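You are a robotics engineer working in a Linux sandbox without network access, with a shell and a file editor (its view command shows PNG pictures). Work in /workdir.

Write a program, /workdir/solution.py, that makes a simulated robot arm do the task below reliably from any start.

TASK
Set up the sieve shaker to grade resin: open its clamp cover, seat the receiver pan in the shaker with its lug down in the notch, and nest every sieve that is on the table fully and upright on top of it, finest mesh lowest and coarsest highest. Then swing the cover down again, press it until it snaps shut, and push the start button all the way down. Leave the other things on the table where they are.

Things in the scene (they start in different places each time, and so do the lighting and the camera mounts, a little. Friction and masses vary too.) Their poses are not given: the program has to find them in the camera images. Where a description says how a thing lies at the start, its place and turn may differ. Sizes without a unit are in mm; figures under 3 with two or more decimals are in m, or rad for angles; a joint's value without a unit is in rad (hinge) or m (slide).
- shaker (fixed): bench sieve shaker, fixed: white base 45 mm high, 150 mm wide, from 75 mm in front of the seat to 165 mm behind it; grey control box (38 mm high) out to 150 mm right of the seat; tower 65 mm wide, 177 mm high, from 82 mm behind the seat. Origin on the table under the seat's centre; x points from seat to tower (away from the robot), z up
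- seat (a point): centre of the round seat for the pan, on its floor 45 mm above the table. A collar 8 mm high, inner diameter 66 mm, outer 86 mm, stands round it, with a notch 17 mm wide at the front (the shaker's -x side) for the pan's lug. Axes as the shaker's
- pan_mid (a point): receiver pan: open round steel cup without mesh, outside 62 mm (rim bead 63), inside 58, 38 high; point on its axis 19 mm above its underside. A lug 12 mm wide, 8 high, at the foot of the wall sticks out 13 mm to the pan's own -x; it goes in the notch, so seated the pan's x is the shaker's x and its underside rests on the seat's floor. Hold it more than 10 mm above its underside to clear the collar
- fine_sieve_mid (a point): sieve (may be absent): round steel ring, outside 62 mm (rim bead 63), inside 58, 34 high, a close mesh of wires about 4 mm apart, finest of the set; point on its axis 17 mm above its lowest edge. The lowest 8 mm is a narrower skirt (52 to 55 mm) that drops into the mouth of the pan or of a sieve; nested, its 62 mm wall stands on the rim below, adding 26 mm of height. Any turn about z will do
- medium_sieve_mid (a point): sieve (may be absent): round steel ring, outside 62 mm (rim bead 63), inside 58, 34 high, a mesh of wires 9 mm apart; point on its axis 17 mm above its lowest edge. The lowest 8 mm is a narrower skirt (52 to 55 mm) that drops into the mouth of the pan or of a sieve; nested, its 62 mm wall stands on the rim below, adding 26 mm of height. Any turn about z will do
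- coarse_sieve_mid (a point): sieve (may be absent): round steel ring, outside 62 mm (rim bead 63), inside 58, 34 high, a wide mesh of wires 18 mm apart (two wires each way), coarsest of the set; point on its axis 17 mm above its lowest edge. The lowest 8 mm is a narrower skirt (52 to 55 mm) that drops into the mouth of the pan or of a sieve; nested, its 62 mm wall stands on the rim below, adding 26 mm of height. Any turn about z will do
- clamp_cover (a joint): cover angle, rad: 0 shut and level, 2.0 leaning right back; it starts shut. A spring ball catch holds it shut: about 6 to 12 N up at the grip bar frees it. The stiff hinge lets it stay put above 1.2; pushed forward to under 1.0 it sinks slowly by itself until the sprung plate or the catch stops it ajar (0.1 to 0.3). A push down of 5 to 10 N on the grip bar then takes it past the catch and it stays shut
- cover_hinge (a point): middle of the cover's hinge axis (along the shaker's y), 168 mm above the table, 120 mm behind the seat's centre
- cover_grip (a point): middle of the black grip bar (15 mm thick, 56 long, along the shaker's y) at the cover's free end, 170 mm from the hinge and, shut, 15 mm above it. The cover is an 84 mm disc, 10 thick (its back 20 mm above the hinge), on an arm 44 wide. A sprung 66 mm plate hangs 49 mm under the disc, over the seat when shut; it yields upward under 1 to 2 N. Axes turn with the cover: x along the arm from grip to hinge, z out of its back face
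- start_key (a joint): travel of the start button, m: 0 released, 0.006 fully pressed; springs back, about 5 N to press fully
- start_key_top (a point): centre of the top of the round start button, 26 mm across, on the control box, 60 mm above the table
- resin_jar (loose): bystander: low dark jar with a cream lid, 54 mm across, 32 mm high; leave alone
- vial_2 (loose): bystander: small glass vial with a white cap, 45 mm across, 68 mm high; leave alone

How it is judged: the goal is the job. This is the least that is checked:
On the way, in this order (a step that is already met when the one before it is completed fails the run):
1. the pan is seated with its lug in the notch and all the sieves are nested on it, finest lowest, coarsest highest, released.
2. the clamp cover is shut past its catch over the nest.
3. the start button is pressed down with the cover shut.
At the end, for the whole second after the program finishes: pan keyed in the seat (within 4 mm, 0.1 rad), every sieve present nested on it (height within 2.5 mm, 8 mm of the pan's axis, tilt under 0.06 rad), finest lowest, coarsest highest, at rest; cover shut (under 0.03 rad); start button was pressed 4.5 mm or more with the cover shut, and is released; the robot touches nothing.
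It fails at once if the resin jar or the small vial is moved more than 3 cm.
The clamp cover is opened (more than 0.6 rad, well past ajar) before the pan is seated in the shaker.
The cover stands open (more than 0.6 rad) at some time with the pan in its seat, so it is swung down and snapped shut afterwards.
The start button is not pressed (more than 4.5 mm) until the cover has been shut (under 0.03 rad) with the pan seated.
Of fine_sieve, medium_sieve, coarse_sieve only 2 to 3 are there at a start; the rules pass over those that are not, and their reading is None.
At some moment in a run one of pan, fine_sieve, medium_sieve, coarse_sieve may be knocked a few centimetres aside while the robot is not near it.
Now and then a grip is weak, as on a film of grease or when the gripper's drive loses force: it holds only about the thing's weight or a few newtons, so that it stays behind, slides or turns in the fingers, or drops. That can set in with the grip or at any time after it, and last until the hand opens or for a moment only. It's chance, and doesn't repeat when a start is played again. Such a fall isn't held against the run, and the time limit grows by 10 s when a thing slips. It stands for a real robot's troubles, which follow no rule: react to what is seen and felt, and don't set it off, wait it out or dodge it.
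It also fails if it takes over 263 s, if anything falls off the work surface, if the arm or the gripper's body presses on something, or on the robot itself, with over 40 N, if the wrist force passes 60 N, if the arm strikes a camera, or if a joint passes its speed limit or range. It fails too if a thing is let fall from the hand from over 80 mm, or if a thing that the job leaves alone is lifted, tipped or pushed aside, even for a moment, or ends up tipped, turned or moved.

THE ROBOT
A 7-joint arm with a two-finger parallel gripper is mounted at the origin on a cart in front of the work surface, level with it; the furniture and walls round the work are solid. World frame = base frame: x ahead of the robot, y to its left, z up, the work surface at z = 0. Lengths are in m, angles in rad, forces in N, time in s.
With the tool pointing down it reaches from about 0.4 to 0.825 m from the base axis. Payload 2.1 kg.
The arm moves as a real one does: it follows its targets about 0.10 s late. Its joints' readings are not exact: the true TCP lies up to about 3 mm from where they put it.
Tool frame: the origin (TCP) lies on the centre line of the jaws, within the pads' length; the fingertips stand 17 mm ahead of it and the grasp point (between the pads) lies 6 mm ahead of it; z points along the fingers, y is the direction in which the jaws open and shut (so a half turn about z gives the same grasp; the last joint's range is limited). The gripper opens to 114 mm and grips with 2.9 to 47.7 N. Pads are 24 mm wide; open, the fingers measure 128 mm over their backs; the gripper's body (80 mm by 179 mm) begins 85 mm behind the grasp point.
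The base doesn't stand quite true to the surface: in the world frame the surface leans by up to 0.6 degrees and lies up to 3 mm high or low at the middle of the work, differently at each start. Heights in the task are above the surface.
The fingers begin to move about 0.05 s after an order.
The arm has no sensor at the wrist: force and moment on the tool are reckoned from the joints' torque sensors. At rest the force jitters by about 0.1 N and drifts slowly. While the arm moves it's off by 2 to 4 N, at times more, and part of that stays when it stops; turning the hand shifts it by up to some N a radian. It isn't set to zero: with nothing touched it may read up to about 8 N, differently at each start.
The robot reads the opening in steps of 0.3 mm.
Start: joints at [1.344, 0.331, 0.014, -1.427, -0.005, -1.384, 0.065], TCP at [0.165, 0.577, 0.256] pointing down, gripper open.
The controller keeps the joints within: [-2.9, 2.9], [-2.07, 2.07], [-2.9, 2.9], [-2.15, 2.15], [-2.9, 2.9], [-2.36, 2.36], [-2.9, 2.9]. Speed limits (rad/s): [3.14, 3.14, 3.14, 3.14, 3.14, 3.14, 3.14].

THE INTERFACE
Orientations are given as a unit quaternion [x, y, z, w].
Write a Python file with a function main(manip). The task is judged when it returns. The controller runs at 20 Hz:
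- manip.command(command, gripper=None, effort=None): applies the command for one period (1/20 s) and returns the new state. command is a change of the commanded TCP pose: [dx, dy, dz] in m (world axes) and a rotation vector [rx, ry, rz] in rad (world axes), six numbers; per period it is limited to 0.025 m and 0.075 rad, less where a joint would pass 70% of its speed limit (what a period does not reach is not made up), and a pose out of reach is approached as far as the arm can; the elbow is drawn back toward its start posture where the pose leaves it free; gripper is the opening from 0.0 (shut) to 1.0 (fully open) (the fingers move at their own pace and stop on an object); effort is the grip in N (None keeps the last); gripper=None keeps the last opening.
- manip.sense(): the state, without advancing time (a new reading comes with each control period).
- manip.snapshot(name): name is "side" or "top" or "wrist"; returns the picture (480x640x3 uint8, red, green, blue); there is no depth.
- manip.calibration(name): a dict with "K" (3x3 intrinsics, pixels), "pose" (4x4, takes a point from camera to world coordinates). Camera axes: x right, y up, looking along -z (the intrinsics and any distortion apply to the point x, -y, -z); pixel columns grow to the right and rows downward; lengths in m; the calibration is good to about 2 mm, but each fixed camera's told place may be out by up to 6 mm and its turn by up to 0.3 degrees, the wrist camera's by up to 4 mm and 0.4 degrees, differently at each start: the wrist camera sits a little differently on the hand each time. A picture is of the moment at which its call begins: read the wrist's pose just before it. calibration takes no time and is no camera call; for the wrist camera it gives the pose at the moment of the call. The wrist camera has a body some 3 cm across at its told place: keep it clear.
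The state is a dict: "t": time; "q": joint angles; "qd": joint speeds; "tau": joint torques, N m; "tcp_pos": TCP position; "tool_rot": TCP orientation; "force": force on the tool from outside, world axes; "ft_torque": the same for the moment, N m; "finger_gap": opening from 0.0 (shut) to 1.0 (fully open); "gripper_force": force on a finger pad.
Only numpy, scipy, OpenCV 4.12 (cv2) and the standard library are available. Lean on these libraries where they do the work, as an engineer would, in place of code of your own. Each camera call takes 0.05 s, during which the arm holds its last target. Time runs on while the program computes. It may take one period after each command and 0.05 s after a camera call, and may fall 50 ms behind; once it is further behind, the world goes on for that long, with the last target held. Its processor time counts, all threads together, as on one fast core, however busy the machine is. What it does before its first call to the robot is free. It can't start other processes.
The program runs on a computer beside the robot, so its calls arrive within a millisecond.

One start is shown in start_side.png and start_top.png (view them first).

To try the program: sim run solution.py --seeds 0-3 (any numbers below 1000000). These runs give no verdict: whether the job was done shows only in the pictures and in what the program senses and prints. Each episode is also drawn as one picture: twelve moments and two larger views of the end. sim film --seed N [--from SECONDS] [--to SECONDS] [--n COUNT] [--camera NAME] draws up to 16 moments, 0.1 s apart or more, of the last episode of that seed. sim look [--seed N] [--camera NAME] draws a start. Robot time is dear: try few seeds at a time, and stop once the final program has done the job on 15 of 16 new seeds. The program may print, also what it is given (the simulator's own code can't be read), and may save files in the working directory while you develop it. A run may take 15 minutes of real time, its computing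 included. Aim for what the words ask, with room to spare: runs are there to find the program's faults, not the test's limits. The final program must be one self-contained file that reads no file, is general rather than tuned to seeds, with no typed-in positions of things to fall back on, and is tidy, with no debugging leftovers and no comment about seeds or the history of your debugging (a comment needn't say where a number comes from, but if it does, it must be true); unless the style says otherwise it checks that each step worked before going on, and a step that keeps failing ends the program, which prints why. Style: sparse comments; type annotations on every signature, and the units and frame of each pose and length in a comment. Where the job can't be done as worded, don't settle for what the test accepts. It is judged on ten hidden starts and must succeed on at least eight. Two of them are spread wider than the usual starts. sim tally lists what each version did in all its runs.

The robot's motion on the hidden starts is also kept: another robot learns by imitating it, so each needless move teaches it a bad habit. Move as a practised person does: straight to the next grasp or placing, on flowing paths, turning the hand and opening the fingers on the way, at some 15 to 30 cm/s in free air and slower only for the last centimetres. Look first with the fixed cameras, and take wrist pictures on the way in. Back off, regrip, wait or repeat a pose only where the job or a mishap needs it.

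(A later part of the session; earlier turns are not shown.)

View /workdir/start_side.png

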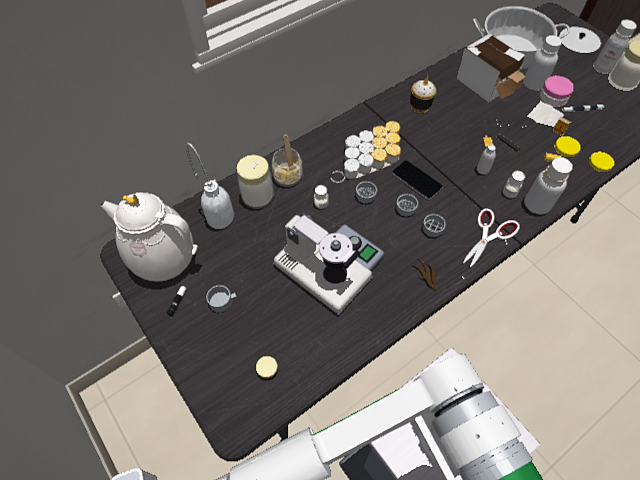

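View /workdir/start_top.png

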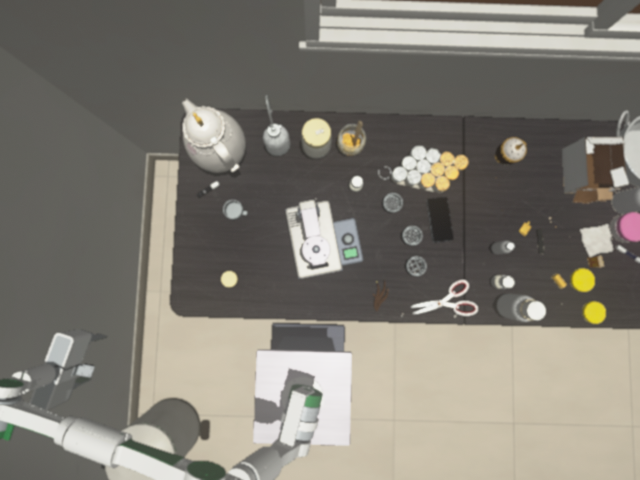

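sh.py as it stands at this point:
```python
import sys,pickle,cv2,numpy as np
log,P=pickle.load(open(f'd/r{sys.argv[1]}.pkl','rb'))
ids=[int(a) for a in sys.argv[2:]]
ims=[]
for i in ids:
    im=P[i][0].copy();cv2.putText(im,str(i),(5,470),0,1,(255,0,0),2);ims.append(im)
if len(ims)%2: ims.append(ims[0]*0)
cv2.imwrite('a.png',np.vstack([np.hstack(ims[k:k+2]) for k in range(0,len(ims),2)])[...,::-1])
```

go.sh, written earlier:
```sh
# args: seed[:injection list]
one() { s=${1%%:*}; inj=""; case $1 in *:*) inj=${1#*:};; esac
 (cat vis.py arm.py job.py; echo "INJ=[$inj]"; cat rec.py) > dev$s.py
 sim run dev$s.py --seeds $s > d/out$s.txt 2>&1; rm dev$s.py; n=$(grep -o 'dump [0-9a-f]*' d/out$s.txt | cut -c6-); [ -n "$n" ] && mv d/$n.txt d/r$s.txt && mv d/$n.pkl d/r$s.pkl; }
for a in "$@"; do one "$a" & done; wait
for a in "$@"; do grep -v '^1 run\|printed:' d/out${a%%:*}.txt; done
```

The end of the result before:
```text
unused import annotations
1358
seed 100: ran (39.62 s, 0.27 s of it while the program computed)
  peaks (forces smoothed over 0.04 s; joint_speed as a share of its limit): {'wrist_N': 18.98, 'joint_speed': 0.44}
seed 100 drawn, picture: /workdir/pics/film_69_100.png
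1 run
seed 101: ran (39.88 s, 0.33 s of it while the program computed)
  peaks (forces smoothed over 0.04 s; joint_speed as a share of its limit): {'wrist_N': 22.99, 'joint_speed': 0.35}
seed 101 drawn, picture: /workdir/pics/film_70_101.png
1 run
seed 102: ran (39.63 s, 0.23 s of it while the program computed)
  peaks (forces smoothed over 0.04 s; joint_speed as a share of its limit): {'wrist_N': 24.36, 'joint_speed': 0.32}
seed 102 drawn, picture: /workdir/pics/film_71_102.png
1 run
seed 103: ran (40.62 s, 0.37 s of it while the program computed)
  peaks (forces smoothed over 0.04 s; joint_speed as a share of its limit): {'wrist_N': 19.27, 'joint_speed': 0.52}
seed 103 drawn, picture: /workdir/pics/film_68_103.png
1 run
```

```bash
cd /workdir && sim film --seed 100 --from 12 --to 36 --n 16 --camera wrist; sim tally | tail -8
```

View /workdir/pics/film_69_100.png

```text
picture: /workdir/pics/part_0_100.png
version 16, dev24.py: 1 runs, on seeds 24; peak wrist force 13 N, highest fall 24 mm, largest shift of a thing to be left alone 0 mm
version 17, dev23.py: 1 runs, on seeds 23; peak wrist force 21 N, highest fall 7 mm, largest shift of a thing to be left alone 0 mm
version 18, dev22.py: 1 runs, on seeds 22; peak wrist force 21 N, highest fall 31 mm, largest shift of a thing to be left alone 0 mm
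version 19, dev23.py: 1 runs, on seeds 23; peak wrist force 22 N, highest fall 6 mm, largest shift of a thing to be left alone 0 mm
version 20, dev26.py: 1 runs, on seeds 26; peak wrist force 23 N, highest fall 0 mm, largest shift of a thing to be left alone 0 mm
version 21, dev24.py: 1 runs, on seeds 24; peak wrist force 21 N, highest fall 52 mm, largest shift of a thing to be left alone 0 mm
version 22, dev22.py: 1 runs, on seeds 22; peak wrist force 20 N, highest fall 24 mm, largest shift of a thing to be left alone 0 mm
version 23, solution.py as it stands: 4 runs, on seeds 100-103; peak wrist force 24 N, highest fall 0 mm, largest shift of a thing to be left alone 0 mm
```

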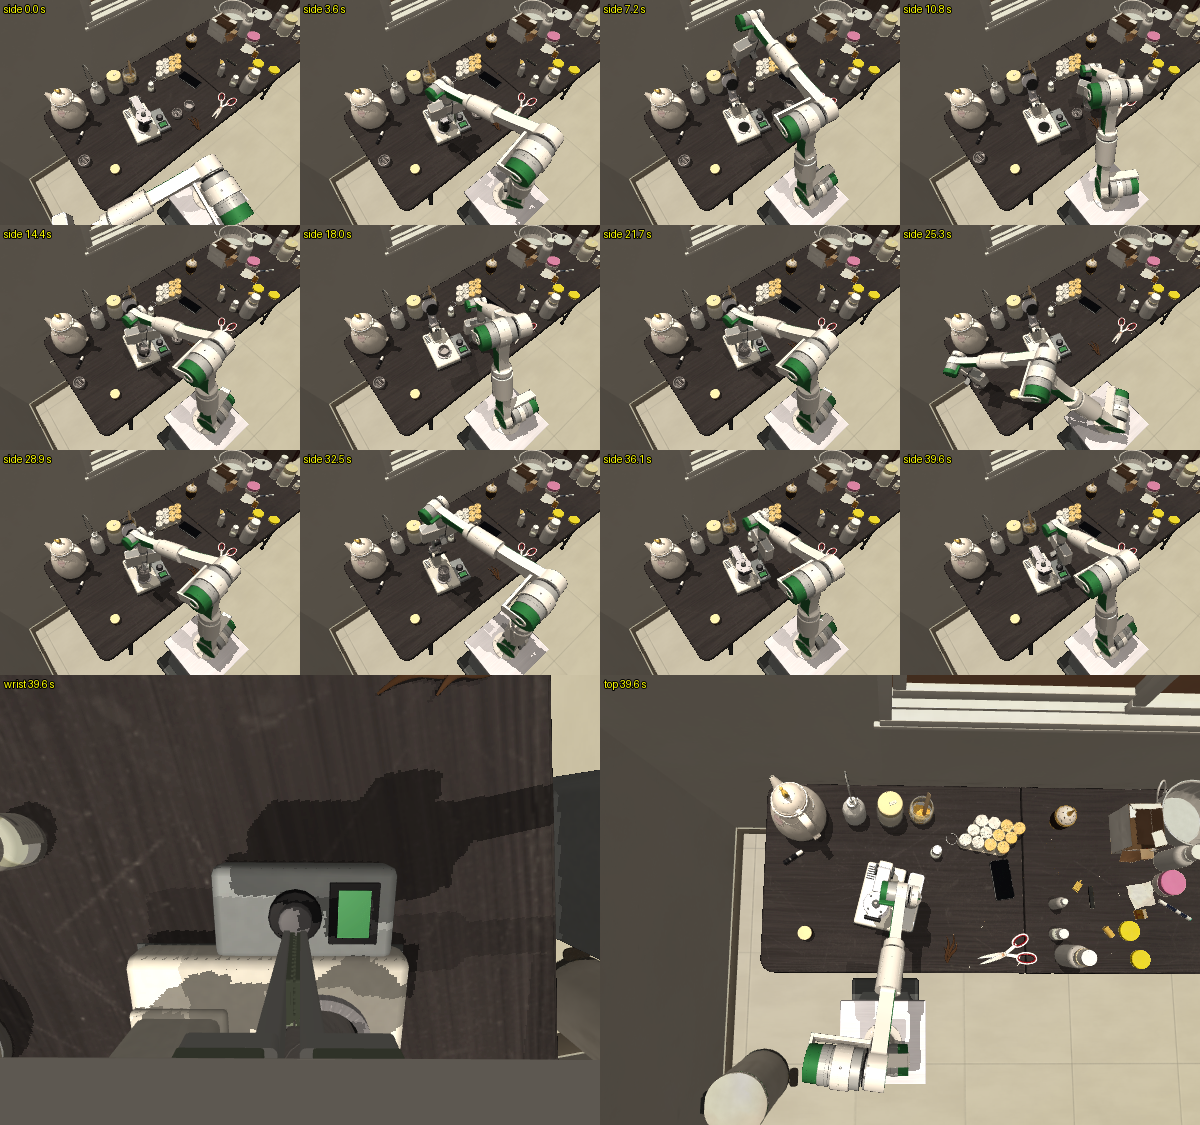

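View /workdir/pics/part_0_100.png

```bash
cd /workdir && for s in 104 105 106 107; do sim run solution.py --seeds $s > d/f$s.txt 2>&1 & done; wait; cat d/f10[4-7].txt | grep -v '^1 run'
```

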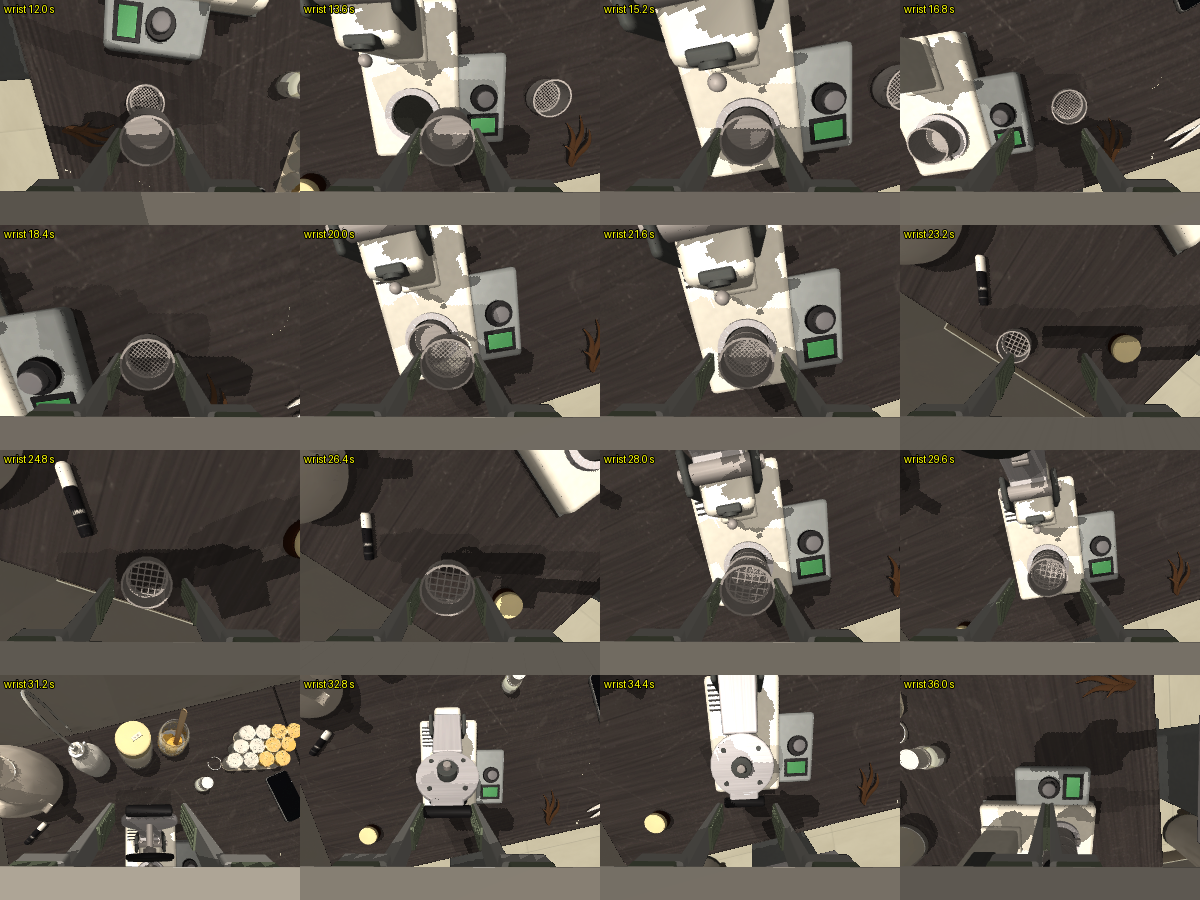

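```text
seed 104: ran (44.88 s, 0.28 s of it while the program computed)
  peaks (forces smoothed over 0.04 s; joint_speed as a share of its limit): {'wrist_N': 21.28, 'joint_speed': 0.3}
seed 104 drawn, picture: /workdir/pics/film_75_104.png
seed 105: ran (39.72 s, 0.57 s of it while the program computed)
  peaks (forces smoothed over 0.04 s; joint_speed as a share of its limit): {'wrist_N': 20.82, 'joint_speed': 0.36}
seed 105 drawn, picture: /workdir/pics/film_73_105.png
seed 106: ran (38.22 s, 0.32 s of it while the program computed)
  peaks (forces smoothed over 0.04 s; joint_speed as a share of its limit): {'wrist_N': 22.76, 'joint_speed': 0.4}
seed 106 drawn, picture: /workdir/pics/film_72_106.png
seed 107: ran (44.98 s, 0.78 s of it while the program computed)
  peaks (forces smoothed over 0.04 s; joint_speed as a share of its limit): {'wrist_N': 22.98, 'joint_speed': 0.32}
seed 107 drawn, picture: /workdir/pics/film_74_107.png
```

```bash
cd /workdir && for b in "108 109 110 111" "112 113 114 115"; do for s in $b; do sim run solution.py --seeds $s > d/f$s.txt 2>&1 & done; wait; done; cat d/f10[89].txt d/f11[0-5].txt | grep -v '^1 run'; sim tally | tail -1
```

```text
seed 108: ran (40.96 s, 0.26 s of it while the program computed)
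  peaks (forces smoothed over 0.04 s; joint_speed as a share of its limit): {'wrist_N': 18.78, 'joint_speed': 0.35}
seed 108 drawn, picture: /workdir/pics/film_79_108.png
seed 109: ran (49.76 s, 0.41 s of it while the program computed)
  peaks (forces smoothed over 0.04 s; joint_speed as a share of its limit): {'wrist_N': 19.72, 'joint_speed': 0.32}
seed 109 drawn, picture: /workdir/pics/film_77_109.png
seed 110: ran (38.46 s, 0.26 s of it while the program computed)
  peaks (forces smoothed over 0.04 s; joint_speed as a share of its limit): {'wrist_N': 20.3, 'joint_speed': 0.43}
seed 110 drawn, picture: /workdir/pics/film_78_110.png
seed 111: ran (38.13 s, 0.23 s of it while the program computed)
  peaks (forces smoothed over 0.04 s; joint_speed as a share of its limit): {'wrist_N': 21.3, 'joint_speed': 0.31}
seed 111 drawn, picture: /workdir/pics/film_76_111.png
seed 112: ran (55.04 s, 0.29 s of it while the program computed)
  peaks (forces smoothed over 0.04 s; joint_speed as a share of its limit): {'wrist_N': 20.3, 'joint_speed': 0.35}
  printed:
    Pan: it does not sit right
    Pan: it does not sit right
    Pan: it does not sit right
seed 112 drawn, picture: /workdir/pics/film_80_112.png
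seed 113: ran (39.48 s, 0.18 s of it while the program computed)
  peaks (forces smoothed over 0.04 s; joint_speed as a share of its limit): {'wrist_N': 19.81, 'joint_speed': 0.46}
seed 113 drawn, picture: /workdir/pics/film_82_113.png
seed 114: ran (37.63 s, 0.42 s of it while the program computed)
  peaks (forces smoothed over 0.04 s; joint_speed as a share of its limit): {'wrist_N': 19.77, 'joint_speed': 0.32}
seed 114 drawn, picture: /workdir/pics/film_83_114.png
seed 115: ran (48.93 s, 0.43 s of it while the program computed)
  peaks (forces smoothed over 0.04 s; joint_speed as a share of its limit): {'wrist_N': 22.63, 'joint_speed': 0.33}
seed 115 drawn, picture: /workdir/pics/film_81_115.png
version 23, solution.py as it stands: 16 runs, on seeds 100-115; peak wrist force 24 N, highest fall 0 mm, largest shift of a thing to be left alone 0 mm
```

```bash
cd /workdir && sim film --seed 112 --from 12 --to 25 --n 16 --camera wrist; sh go.sh 112; grep -v ' sw ' d/r112.txt | awk '$1<27' | cut -c1-200
```

```text
picture: /workdir/pics/part_1_112.png
seed 112: ran (46.28 s, 0.33 s of it while the program computed)
  peaks (forces smoothed over 0.04 s; joint_speed as a share of its limit): {'wrist_N': 20.18, 'joint_speed': 0.29}
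    dump dc5997 t 44.9083
seed 112 drawn, picture: /workdir/pics/film_84_112.png
0.05 PIC 0 top
0.10 PIC 1 side
0.31 shaker [ 0.5345  0.0676  0.     -0.2376] [('medium', ([ 0.4529, -0.3152, -0.    ]), 0.0), ('fine', ([0.6004, 0.3687, 0.    ]), 0.0), ('coarse', ([ 0.4586, -0.4877, -0.    ]), 0.0), ('pan', ([ 0.5
2.46 PIC 2 wrist
2.46 cover [ 0.535   0.0658  0.0005 -0.2436]
2.86 PIC 3 wrist
2.86 cover [ 0.5346  0.0671  0.0003 -0.2257]
3.86 PIC 4 wrist
3.86 cover [ 0.5337  0.0669 -0.0008 -0.225 ]
6.41 grasp pan [ 0.5352 -0.2508  0.034  -0.778   0.    ] 1.29 0.098 0.12
6.41 push 0.03351956940950305
8.01 PIC 5 wrist
8.01   sight [ 0.4538 -0.3167  0.0009] 0.99 [0.035  0.1346 0.0131 0.    ]
8.01   sight [ 0.5329 -0.248   0.0025] 0.82 [0.035  0.002  0.0099 0.0935]
8.01    lugfit [-0.8596] 0.9349972009658813 1.0
8.06 grasp pan [ 0.5329 -0.248   0.0362 -0.7752  0.    ] 0.66 0.098 0.122
8.51 PIC 6 wrist
8.51   sight [ 0.532  -0.2484 -0.0004] 0.97 [0.035  0.0008 0.0227 0.0903]
8.51    lugfit [-0.8884] 0.9377007484436035 1.0
10.36 PIC 7 wrist
10.36 hold [-0.0008 -0.0032  0.0044 -0.0084] 1.0 2
12.21 PIC 8 wrist
12.21 hold [-0.0008 -0.0032  0.0045 -0.0103] 0.99 1
12.21    seatarc 49 [ 0.5353  0.0659 -0.0008 -0.225 ] 1.0
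12.21    seatarc 52 [ 0.5353  0.0659 -0.0008 -0.225 ] 0.9615384615384616
13.56 placed [-0.1248  0.3199 -0.5172] [0.3687 0.853  7.9609]
13.76 PIC 9 wrist
13.76    rim [-0.3357  0.799  -0.3177] 0.013 0.99
14.01 grasp fine [ 0.6004  0.3687  0.034  -0.091   0.    ] 0.04 0.156 0.065
15.16 PIC 10 wrist
15.16   sight [ 0.5994  0.3668 -0.0024] 0.81 [0.035  0.0029 0.006  0.    ]
15.16 grasp fine [ 0.5994  0.3668  0.0316 -0.0926  0.    ] 0.02 0.153 0.065
15.56 PIC 11 wrist
15.56   sight [ 0.601   0.3681 -0.0021] 1.0 [0.1045 0.006  0.0097 0.    ]
17.16 PIC 12 wrist
17.16 hold [-0.0006 -0.0033 -0.0002 -0.0034] 1.0 2
18.26 PIC 13 wrist
18.26 hold [-0.0006 -0.0032 -0.     -0.0022] 1.0 1
18.26    rim [ 1.2272 -0.3051 -1.1526] 0.034 0.92
18.91 PIC 14 wrist
18.91 hold [-0.0006 -0.0032 -0.0001 -0.0014] 0.97 1
19.96 placed [-0.046   0.2016 -0.6137] [-0.4631  1.0205  7.7382]
20.16 PIC 15 wrist
20.16    rim [-0.0897  0.2036 -0.3318] 0.008 0.95
20.36 grasp medium [ 0.4538 -0.3167  0.0349 -0.0431  0.    ] 0.14 0.164 0.174
20.36 push 0.003831275629458364
21.86 PIC 16 wrist
21.86   sight [ 0.4557 -0.3152  0.0007] 0.73 [0.035  0.0514 0.0146 0.    ]
21.86 grasp medium [ 0.4557 -0.3152  0.0347 -0.1144  0.    ] 0.07 0.164 0.172
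22.31 PIC 17 wrist
22.31   sight [ 0.4548 -0.3169  0.0004] 0.94 [0.035  0.1064 0.0135 0.    ]
23.91 PIC 18 wrist
23.91 hold [-0.0003 -0.0031 -0.0005 -0.0037] 1.0 2
25.36 PIC 19 wrist
25.36 hold [-0.0004 -0.0032 -0.0003 -0.0021] 0.99 1
25.36    rim [-0.3204 -0.9203 -1.3939] 0.007 0.91
26.01 PIC 20 wrist
26.01 hold [-0.0003 -0.0032 -0.0003 -0.0046] 1.0 1
26.96 placed [ 0.0741  0.1382 -0.0485] [ 0.56   -0.0668  6.0997]
```

View /workdir/pics/part_1_112.png

```bash
cd /workdir && python3 sh.py 112 8 9 13 15; grep -h -A2 'placed' d/r{12,15,18,19,20,21,22,23,24,26}.txt | grep rim | sed 's/.*rim//' | awk '{print}' | sort -k5 | head -50
```

View /workdir/a.png

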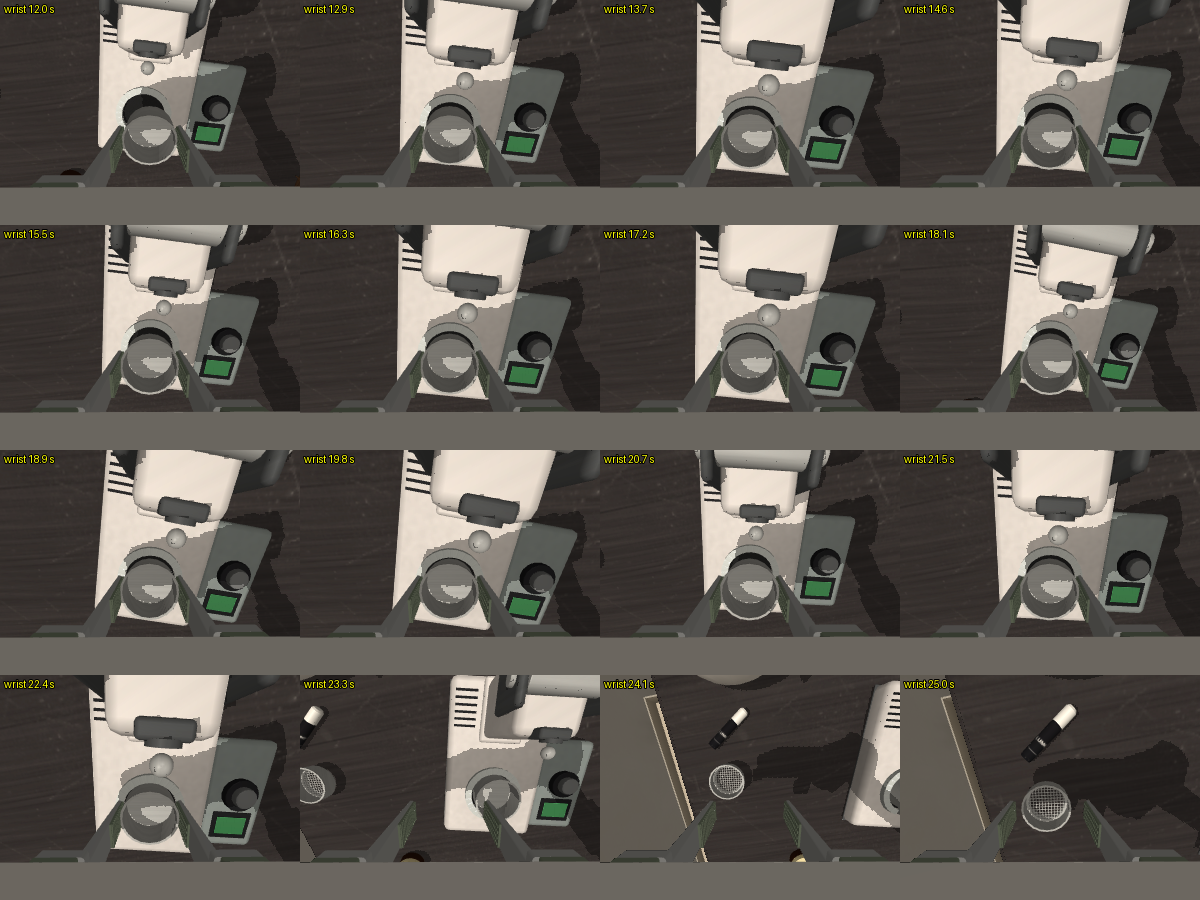

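```text
 [ 0.2032 -0.4942 -0.2416] 0.001 0.95
 [ 0.046   0.1516 -0.1591] 0.001 0.98
 [-0.3043 -0.0504 -0.178 ] 0.002 0.99
 [ 0.343  -0.2253 -0.0364] 0.003 0.94
 [ 0.2066 -0.1766 -0.0515] 0.003 0.97
 [ 0.2746 -0.3984  0.2052] 0.004 0.99
 [ 1.8986  0.4327 -0.0516] 0.007 0.8
 [ 0.5258 -0.029   0.0307] 0.007 0.96
 [ 0.1535 -0.3765  0.0609] 0.008 1.0
 [ 0.0934 -0.0814  0.2611] 0.009 0.98
 [ 0.1115 -0.347  -0.1052] 0.009 0.99
 [ 0.7497 -0.6631 -0.1315] 0.01 0.95
 [ 0.016  -0.82    0.5344] 0.01 0.96
 [ 0.78    0.1798 -0.2683] 0.012 0.98
 [2.5436 1.0284 0.8178] 0.007 0.78
 [-0.0714  0.0157 -0.1421] 0.003 0.95
 [-0.0178 -0.433   0.2087] 0.011 0.97
 [-0.16   -0.2014 -0.0554] 0.009 0.97
 [-0.2152 -0.12   -0.0915] 0.01 0.97
 [-0.45   -0.9534 -0.1255] 0.015 0.97
 [-1.0439  1.0557  0.2426] 0.007 0.97
 [-0.0291 -0.3918 -0.1136] 0.009 0.98
 [-0.0646 -0.1282 -0.1611] 0.001 0.98
 [-0.1718  0.2654  0.1061] 0.007 0.98
 [-0.2518  0.059  -0.0346] 0.007 0.98
 [-0.3128  0.0955 -0.7799] 0.013 0.98
 [-0.3946  0.312  -0.5042] 0.011 0.98
 [-0.0623 -0.2935 -0.0435] 0.006 0.99
 [0.0772 0.2378 0.2006] 0.003 0.99
 [0.3011 0.3186 0.0441] 0.007 0.99
 [-0.3471  1.6733  0.1582] 0.003 1.0
 [-0.3749 -0.0116 -0.0791] 0.003 1.0
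 [ 0.5946 -0.7938 -0.026 ] 0.007 0.98
 [ 0.2031 -0.0299  0.142 ] 0.01 1.0
```

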